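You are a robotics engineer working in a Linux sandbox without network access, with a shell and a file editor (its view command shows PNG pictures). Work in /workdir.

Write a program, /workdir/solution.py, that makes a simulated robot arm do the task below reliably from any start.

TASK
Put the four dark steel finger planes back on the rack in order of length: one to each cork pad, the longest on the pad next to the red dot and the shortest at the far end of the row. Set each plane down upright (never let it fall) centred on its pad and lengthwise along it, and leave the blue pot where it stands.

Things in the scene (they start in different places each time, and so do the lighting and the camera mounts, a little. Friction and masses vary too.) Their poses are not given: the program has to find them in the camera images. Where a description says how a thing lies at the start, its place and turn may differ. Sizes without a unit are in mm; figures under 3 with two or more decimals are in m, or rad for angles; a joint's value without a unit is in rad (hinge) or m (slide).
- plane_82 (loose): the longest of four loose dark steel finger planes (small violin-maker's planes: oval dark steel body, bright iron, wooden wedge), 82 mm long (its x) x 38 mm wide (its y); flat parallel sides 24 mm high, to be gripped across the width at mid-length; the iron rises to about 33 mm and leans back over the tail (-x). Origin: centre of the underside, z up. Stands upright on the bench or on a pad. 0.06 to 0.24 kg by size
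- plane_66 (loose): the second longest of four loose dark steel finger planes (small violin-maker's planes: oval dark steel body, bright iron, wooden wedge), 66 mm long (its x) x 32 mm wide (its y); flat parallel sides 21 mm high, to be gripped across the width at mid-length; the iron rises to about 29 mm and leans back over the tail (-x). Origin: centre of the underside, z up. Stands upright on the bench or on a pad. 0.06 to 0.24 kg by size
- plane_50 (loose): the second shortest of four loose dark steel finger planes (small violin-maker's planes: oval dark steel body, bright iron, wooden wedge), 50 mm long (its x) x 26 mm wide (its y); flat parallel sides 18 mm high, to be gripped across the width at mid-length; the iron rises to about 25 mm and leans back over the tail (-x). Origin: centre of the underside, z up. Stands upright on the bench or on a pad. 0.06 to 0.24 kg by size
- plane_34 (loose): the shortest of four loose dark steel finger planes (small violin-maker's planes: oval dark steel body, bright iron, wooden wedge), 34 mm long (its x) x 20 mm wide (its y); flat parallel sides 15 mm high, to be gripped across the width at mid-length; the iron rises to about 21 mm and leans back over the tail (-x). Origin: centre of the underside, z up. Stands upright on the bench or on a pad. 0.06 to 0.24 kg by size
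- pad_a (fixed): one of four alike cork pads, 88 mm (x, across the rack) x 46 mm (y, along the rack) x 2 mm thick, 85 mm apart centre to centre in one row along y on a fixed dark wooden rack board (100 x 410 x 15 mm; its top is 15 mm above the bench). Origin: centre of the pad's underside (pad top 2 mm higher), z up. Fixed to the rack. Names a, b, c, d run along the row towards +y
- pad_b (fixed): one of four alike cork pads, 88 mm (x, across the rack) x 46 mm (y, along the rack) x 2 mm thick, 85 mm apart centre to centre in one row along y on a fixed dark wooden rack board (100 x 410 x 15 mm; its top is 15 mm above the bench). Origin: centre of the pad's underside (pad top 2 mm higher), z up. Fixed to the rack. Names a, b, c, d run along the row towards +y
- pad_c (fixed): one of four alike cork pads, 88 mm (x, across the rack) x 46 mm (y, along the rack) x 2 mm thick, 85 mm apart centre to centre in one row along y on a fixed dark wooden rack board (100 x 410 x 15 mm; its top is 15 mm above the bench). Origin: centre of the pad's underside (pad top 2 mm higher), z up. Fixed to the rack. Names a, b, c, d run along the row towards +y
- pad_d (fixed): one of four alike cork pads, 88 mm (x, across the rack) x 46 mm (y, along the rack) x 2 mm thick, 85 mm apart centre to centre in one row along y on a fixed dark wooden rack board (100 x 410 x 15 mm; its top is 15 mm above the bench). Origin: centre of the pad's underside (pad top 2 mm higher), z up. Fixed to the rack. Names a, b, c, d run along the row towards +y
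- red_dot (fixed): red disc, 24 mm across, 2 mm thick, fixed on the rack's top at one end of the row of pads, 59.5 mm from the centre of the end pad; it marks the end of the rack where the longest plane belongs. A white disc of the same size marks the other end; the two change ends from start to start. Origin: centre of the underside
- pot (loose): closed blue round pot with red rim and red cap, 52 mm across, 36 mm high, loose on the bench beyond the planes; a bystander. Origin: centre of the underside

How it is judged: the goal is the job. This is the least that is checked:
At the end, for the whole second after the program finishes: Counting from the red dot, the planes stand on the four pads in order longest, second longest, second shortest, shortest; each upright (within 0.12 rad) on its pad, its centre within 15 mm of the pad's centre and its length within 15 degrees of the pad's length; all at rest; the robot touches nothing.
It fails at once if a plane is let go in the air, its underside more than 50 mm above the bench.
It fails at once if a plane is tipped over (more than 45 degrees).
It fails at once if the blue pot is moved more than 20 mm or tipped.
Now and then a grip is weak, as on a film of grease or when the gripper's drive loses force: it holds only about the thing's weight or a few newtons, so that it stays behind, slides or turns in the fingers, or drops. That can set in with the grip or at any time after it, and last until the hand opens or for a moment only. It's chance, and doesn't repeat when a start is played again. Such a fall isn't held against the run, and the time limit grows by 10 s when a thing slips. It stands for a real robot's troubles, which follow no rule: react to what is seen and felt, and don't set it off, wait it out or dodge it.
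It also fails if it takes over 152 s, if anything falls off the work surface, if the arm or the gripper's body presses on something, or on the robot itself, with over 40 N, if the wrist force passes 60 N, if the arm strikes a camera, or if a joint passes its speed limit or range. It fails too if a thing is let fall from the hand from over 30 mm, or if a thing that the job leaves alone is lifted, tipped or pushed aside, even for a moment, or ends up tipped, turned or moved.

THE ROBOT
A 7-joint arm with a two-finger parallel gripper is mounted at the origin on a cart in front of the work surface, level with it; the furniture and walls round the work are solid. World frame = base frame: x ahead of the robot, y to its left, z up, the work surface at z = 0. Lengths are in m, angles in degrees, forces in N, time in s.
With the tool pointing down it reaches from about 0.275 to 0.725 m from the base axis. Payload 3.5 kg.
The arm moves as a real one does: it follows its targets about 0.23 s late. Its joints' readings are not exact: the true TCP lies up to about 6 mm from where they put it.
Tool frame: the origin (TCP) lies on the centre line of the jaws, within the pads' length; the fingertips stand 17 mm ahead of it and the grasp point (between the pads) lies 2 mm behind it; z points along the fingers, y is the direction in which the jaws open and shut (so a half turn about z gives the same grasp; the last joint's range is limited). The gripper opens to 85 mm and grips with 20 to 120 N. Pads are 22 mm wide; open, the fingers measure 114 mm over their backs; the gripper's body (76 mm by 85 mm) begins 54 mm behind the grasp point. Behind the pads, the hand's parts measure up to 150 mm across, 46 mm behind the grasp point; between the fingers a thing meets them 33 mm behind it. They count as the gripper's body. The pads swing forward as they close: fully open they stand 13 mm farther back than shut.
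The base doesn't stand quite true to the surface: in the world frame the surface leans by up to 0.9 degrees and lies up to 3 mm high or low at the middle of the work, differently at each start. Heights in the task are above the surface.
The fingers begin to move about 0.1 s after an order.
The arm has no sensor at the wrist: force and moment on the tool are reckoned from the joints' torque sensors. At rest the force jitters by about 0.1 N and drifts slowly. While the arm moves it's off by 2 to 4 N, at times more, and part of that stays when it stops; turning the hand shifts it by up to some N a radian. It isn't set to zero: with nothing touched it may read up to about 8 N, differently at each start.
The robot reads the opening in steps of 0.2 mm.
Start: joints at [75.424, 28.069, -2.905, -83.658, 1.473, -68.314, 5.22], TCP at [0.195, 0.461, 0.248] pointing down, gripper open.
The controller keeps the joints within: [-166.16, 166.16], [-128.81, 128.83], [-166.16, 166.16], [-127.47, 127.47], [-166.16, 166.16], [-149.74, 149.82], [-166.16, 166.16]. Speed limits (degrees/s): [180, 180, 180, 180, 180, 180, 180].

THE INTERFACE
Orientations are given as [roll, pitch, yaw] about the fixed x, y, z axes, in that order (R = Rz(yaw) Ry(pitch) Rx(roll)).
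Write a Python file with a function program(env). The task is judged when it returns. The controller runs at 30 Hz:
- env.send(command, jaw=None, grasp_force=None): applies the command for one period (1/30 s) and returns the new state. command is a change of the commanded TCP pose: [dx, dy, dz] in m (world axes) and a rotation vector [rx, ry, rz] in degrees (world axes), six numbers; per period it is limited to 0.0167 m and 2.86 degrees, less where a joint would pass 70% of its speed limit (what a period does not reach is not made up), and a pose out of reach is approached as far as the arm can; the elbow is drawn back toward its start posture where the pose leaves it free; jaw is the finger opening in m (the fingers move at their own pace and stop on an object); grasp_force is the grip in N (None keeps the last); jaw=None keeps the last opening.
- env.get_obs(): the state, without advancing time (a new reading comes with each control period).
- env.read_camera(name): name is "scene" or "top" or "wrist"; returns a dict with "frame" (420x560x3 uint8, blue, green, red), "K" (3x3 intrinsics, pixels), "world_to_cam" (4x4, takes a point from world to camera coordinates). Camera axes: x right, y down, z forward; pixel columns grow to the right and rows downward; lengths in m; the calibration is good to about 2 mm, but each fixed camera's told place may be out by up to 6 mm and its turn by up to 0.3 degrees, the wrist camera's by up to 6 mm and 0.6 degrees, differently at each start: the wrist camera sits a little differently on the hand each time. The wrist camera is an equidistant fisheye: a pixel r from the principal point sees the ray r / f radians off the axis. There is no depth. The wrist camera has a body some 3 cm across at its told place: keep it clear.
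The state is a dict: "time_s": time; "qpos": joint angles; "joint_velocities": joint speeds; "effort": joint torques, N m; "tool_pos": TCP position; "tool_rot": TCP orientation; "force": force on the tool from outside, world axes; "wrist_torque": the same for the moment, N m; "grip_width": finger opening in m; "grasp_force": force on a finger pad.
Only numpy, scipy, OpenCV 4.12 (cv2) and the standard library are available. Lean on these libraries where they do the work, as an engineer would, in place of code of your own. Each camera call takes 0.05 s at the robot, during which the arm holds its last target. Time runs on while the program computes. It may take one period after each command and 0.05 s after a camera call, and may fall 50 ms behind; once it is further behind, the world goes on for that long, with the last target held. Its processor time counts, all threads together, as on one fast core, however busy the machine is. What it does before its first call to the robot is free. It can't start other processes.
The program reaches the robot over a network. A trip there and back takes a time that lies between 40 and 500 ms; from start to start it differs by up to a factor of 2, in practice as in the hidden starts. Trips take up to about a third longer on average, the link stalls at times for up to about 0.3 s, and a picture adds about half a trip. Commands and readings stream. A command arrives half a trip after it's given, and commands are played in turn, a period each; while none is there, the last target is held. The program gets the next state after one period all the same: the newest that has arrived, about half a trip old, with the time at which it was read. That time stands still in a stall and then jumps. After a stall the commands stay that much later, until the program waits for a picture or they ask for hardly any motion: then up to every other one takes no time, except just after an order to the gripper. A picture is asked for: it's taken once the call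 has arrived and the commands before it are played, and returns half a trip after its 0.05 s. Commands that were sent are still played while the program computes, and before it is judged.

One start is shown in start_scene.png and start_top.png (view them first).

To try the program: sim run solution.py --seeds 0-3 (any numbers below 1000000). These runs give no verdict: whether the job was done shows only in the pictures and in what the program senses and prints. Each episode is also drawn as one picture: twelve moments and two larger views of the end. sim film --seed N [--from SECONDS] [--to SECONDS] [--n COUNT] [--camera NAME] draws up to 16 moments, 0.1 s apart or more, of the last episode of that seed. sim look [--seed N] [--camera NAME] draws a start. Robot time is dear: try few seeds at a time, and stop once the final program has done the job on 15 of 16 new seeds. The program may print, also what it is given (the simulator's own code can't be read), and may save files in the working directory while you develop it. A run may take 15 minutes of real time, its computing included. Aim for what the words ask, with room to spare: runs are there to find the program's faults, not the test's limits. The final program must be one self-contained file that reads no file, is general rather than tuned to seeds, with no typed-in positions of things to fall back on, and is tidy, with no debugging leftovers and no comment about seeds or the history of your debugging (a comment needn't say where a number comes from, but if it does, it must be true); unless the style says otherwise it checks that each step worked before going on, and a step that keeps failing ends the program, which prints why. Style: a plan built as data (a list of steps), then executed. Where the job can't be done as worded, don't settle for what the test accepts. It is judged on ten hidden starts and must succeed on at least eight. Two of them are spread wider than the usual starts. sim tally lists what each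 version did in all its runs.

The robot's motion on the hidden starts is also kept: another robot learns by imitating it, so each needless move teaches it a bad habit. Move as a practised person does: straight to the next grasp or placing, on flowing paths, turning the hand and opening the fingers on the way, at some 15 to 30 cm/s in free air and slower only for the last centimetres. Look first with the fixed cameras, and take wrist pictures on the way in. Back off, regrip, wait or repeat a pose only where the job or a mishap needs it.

View /workdir/start_scene.png

View /workdir/start_top.png

```bash
cd /workdir; ls -la; sim --help; sim run --help; sim look --help; sim film --help; nproc; python3 -V
```

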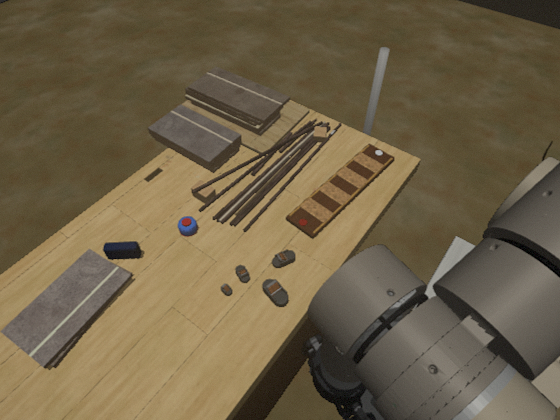

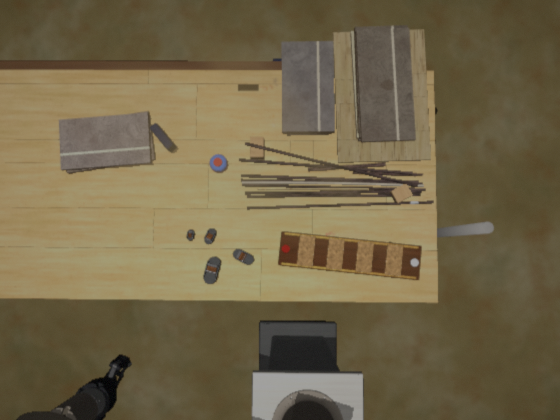

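```text
total 636
drwxr-xr-x  3 agent agent   4096 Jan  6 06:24 .
drwxr-xr-x 23 root  root    4096 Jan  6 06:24 ..
drwxr-xr-x  2 agent agent   4096 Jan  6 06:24 pics
-rw-r--r--  1 agent agent 375499 Jan  1  1970 start_scene.png
-rw-r--r--  1 agent agent 260567 Jan  1  1970 start_top.png
usage: sim [-h] {run,look,film,tally} ...

positional arguments:
  {run,look,film,tally}

options:
  -h, --help            show this help message and exit
usage: sim run [-h] [--seeds SEEDS] [--film] program

positional arguments:
  program

options:
  -h, --help     show this help message and exit
  --seeds SEEDS
  --film
usage: sim look [-h] [--seed SEED] [--camera CAMERA]

options:
  -h, --help       show this help message and exit
  --seed SEED
  --camera CAMERA
usage: sim film [-h] [--seed SEED] [--from START] [--to STOP] [--n N]
                [--camera CAMERA]

options:
  -h, --help       show this help message and exit
  --seed SEED
  --from START
  --to STOP
  --n N
  --camera CAMERA
4
Python 3.13.15
```

```bash
cd /workdir; for s in 1 2 3 4 5 6 7 8; do sim look --seed $s --camera top; done; sim look --seed 1 --camera wrist; ls -la pics; python3 -c "import cv2,scipy,matplotlib"
```

```bash
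cd /workdir; mkdir -p data; cat > probe0.py <<'E'
import numpy as np, pickle, time, os
def program(env):
    o=env.get_obs(); print(o)
    d={'obs':o}
    for n in ('top','scene','wrist'):
        c=env.read_camera(n); d[n]=c; print(n,c.keys(),c['K'],np.linalg.inv(c['world_to_cam']).round(4),env.get_obs()['time_s'])
    k=len(os.listdir('data'))
    pickle.dump(d,open(f'data/s{k}.pkl','wb'))
E
sim run probe0.py --seeds 0; ls data
```

```text
picture: /workdir/pics/look_1.png
picture: /workdir/pics/look_2.png
picture: /workdir/pics/look_3.png
picture: /workdir/pics/look_4.png
picture: /workdir/pics/look_5.png
picture: /workdir/pics/look_6.png
picture: /workdir/pics/look_7.png
picture: /workdir/pics/look_8.png
picture: /workdir/pics/look_9.png
total 2332
drwxr-xr-x 2 agent agent   4096 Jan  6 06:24 .
drwxr-xr-x 3 agent agent   4096 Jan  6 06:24 ..
-rw-r--r-- 1 agent agent 262777 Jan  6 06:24 look_1.png
-rw-r--r-- 1 agent agent 262999 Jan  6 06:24 look_2.png
-rw-r--r-- 1 agent agent 261618 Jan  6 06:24 look_3.png
-rw-r--r-- 1 agent agent 261721 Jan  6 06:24 look_4.png
-rw-r--r-- 1 agent agent 262555 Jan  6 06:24 look_5.png
-rw-r--r-- 1 agent agent 262115 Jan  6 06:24 look_6.png
-rw-r--r-- 1 agent agent 266579 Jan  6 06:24 look_7.png
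-rw-r--r-- 1 agent agent 262200 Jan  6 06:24 look_8.png
-rw-r--r-- 1 agent agent 257579 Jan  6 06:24 look_9.png
Traceback (most recent call last):
  File "<string>", line 1, in <module>
    import cv2,scipy,matplotlib
ModuleNotFoundError: No module named 'matplotlib'
```

```text
seed 0: ran (1.71 s)
  peaks (forces smoothed over 0.04 s; joint_speed as a share of its limit): {'wrist_N': 0.07, 'joint_speed': 0.0}
  printed:
    {'time_s': 0.0, 'qpos': array([ 75.42513892,  28.07183574,  -2.80199197, -84.0281421 ,
             1.53031075, -68.31121244,   5.21979341]), 'joint_velocities': array([-0.05334869, -0.08588928, -0.08518976, -0.0208948 ,  0.1020386 ,
            0.24020707,  0.01862827]), 'effort': array([  0.75920899, -78.13241212,  -7.67743857,  22.64713504,
            -1.60908862,  -1.51110156,  -0.20907837]), 'tool_pos': array([0.19265837, 0.4582493 , 0.24605626]), 'tool_rot': array([-179.93461673,    0.38416793,   67.1585177 ]), 'force': array([ 2.70115818,  3.57518819, -5.8853262 ]), 'wrist_torque': array([ 0.4447038 , -0.69124054, -0.21794164]), 'grasp_force': 0.0, 'grip_width': 0.085324}
    top dict_keys(['frame', 'K', 'world_to_cam']) [[460.11566263   0.         273.33148328]
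     [  0.         460.11566263 212.81726324]
     [  0.           0.           1.        ]] [[ 0.0027 -0.9979  0.0651  0.5113]
     [-1.     -0.0022  0.0069  0.0934]
     [-0.0068 -0.0651 -0.9979  1.3588]
     [ 0.      0.      0.      1.    ]] 0.1083
    scene dict_keys(['frame', 'K', 'world_to_cam']) [[406.74901999   0.         275.02444159]
     [  0.         406.74901999 209.78694443]
     [  0.           0.           1.        ]] [[-0.8202 -0.4366  0.3697  0.1495]
     [-0.5717  0.6491 -0.5018  0.6342]
     [-0.0209 -0.6229 -0.782   0.919 ]
     [ 0.      0.      0.      1.    ]] 0.2333
    wrist dict_keys(['frame', 'K', 'world_to_cam']) [[325.1922621    0.         280.39142254]
     [  0.         325.1922621  213.39624176]
     [  0.           0.           1.        ]] [[ 9.218e-01 -3.697e-01 -1.172e-01  2.432e-01]
     [-3.878e-01 -8.794e-01 -2.762e-01  5.191e-01]
     [-9.000e-04  3.000e-01 -9.539e-01  3.724e-01]
     [ 0.000e+00  0.000e+00  0.000e+00  1.000e+00]] 0.375
1 run
s0.pkl
```

```bash
cd /workdir; python3 -c "
import cv2,numpy as np
im=[cv2.imread(f'pics/look_{i}.png') for i in range(1,10)]
print([i.shape for i in im])
im=[cv2.resize(i,(560,420)) for i in im]
cv2.imwrite('m.png',np.vstack([np.hstack(im[i*3:i*3+3]) for i in range(3)]))
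t=cv2.imread('start_top.png'); cv2.imwrite('z.png',cv2.resize(t[140:310,170:440],None,fx=5,fy=5,interpolation=cv2.INTER_CUBIC))
"
```

View /workdir/m.png

View /workdir/z.png

```text
[(420, 560, 3), (420, 560, 3), (420, 560, 3), (420, 560, 3), (420, 560, 3), (420, 560, 3), (420, 560, 3), (420, 560, 3), (420, 560, 3)]
```

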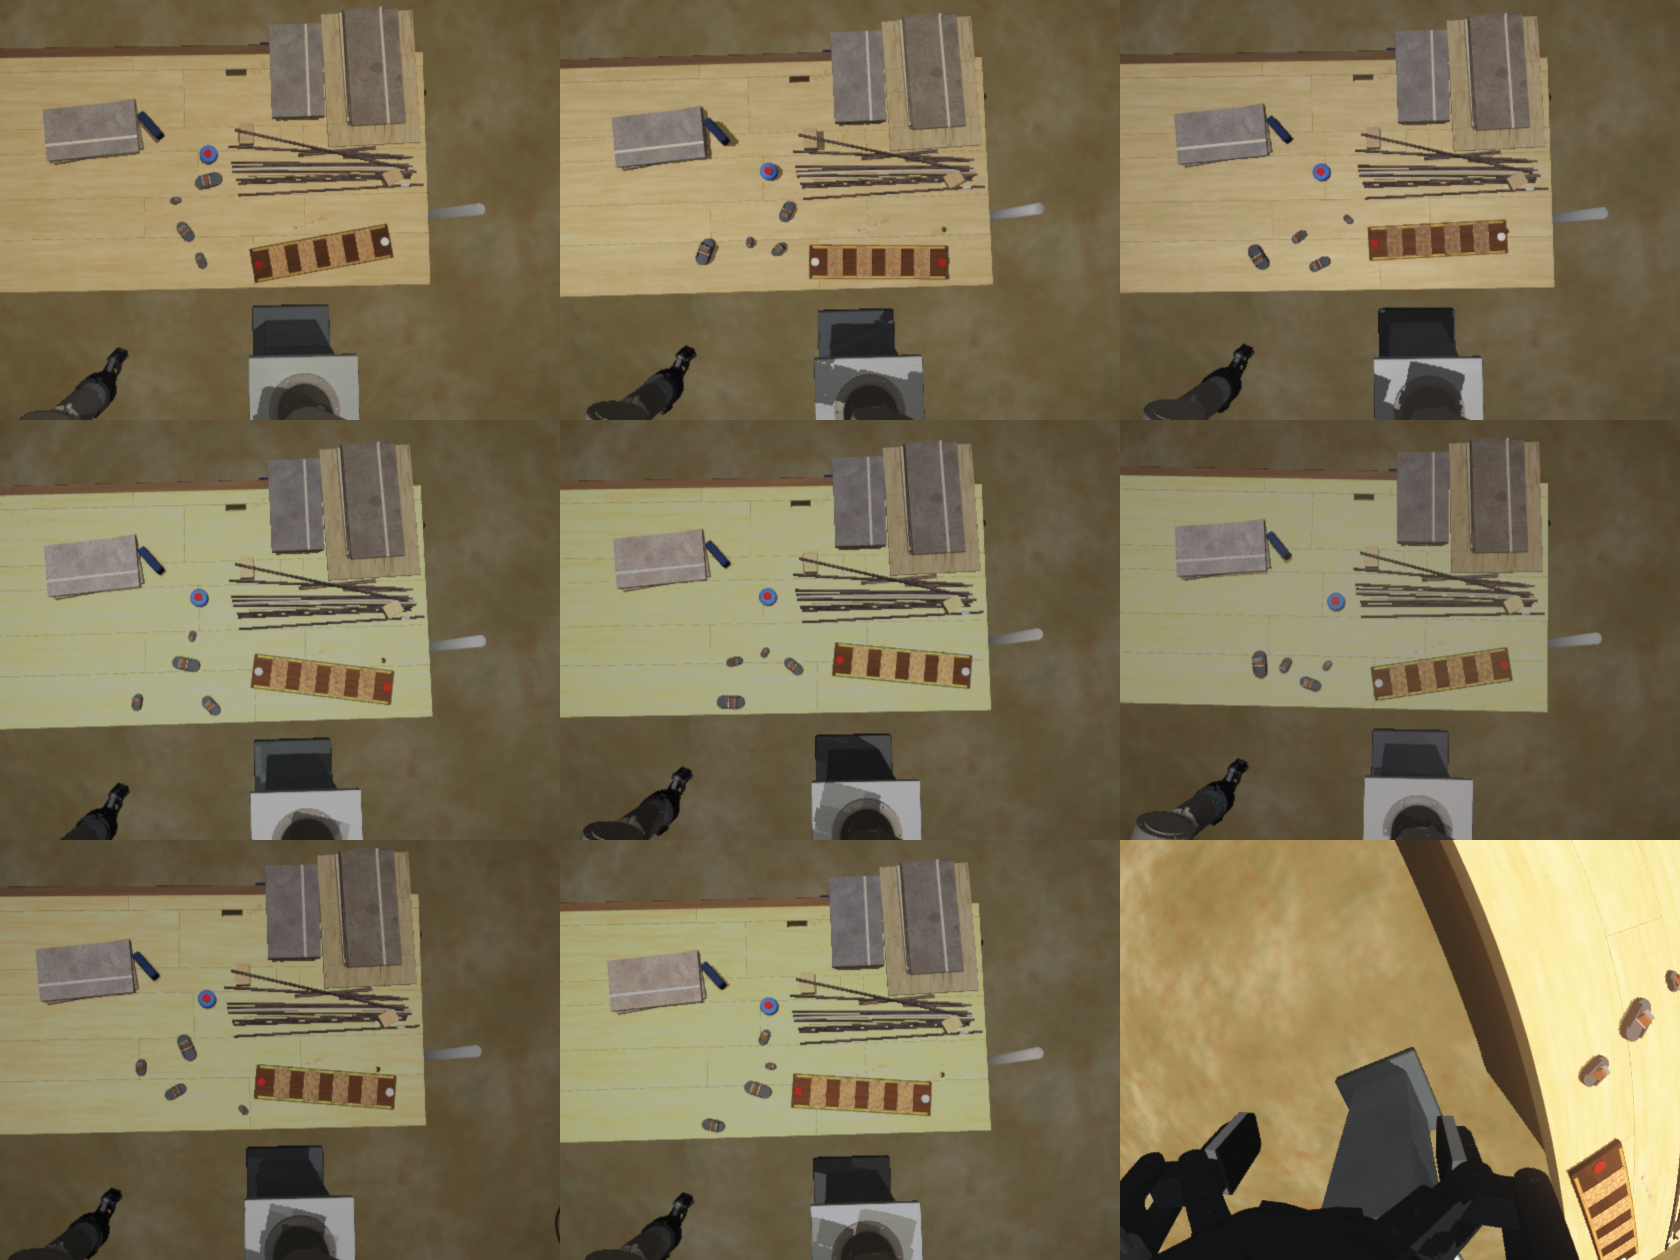

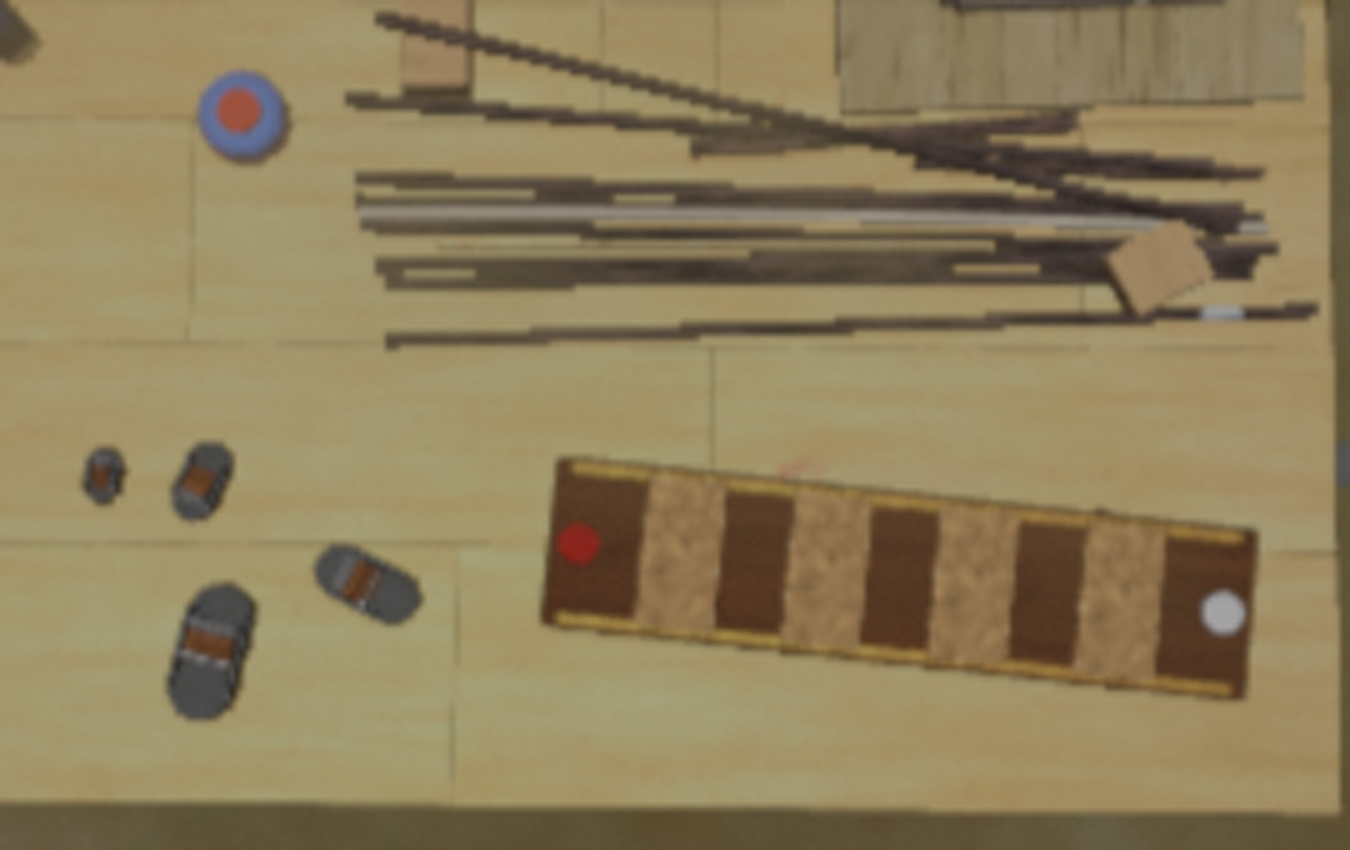

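```bash
cd /workdir; mkdir -p looks; for s in $(seq 9 48); do p=$(sim look --seed $s --camera top | awk '{print $2}'); cp $p looks/t$s.png; done; for s in 1 2 3 4 5 6 7 8; do cp pics/look_$s.png looks/t$s.png; done
python3 -c "
import cv2,numpy as np
im=[cv2.imread(f'looks/t{i}.png')[130:310,110:440] for i in range(9,49)]
cv2.imwrite('m.png',np.vstack([np.hstack(im[i*5:i*5+5]) for i in range(8)]))
"
```

View /workdir/m.png

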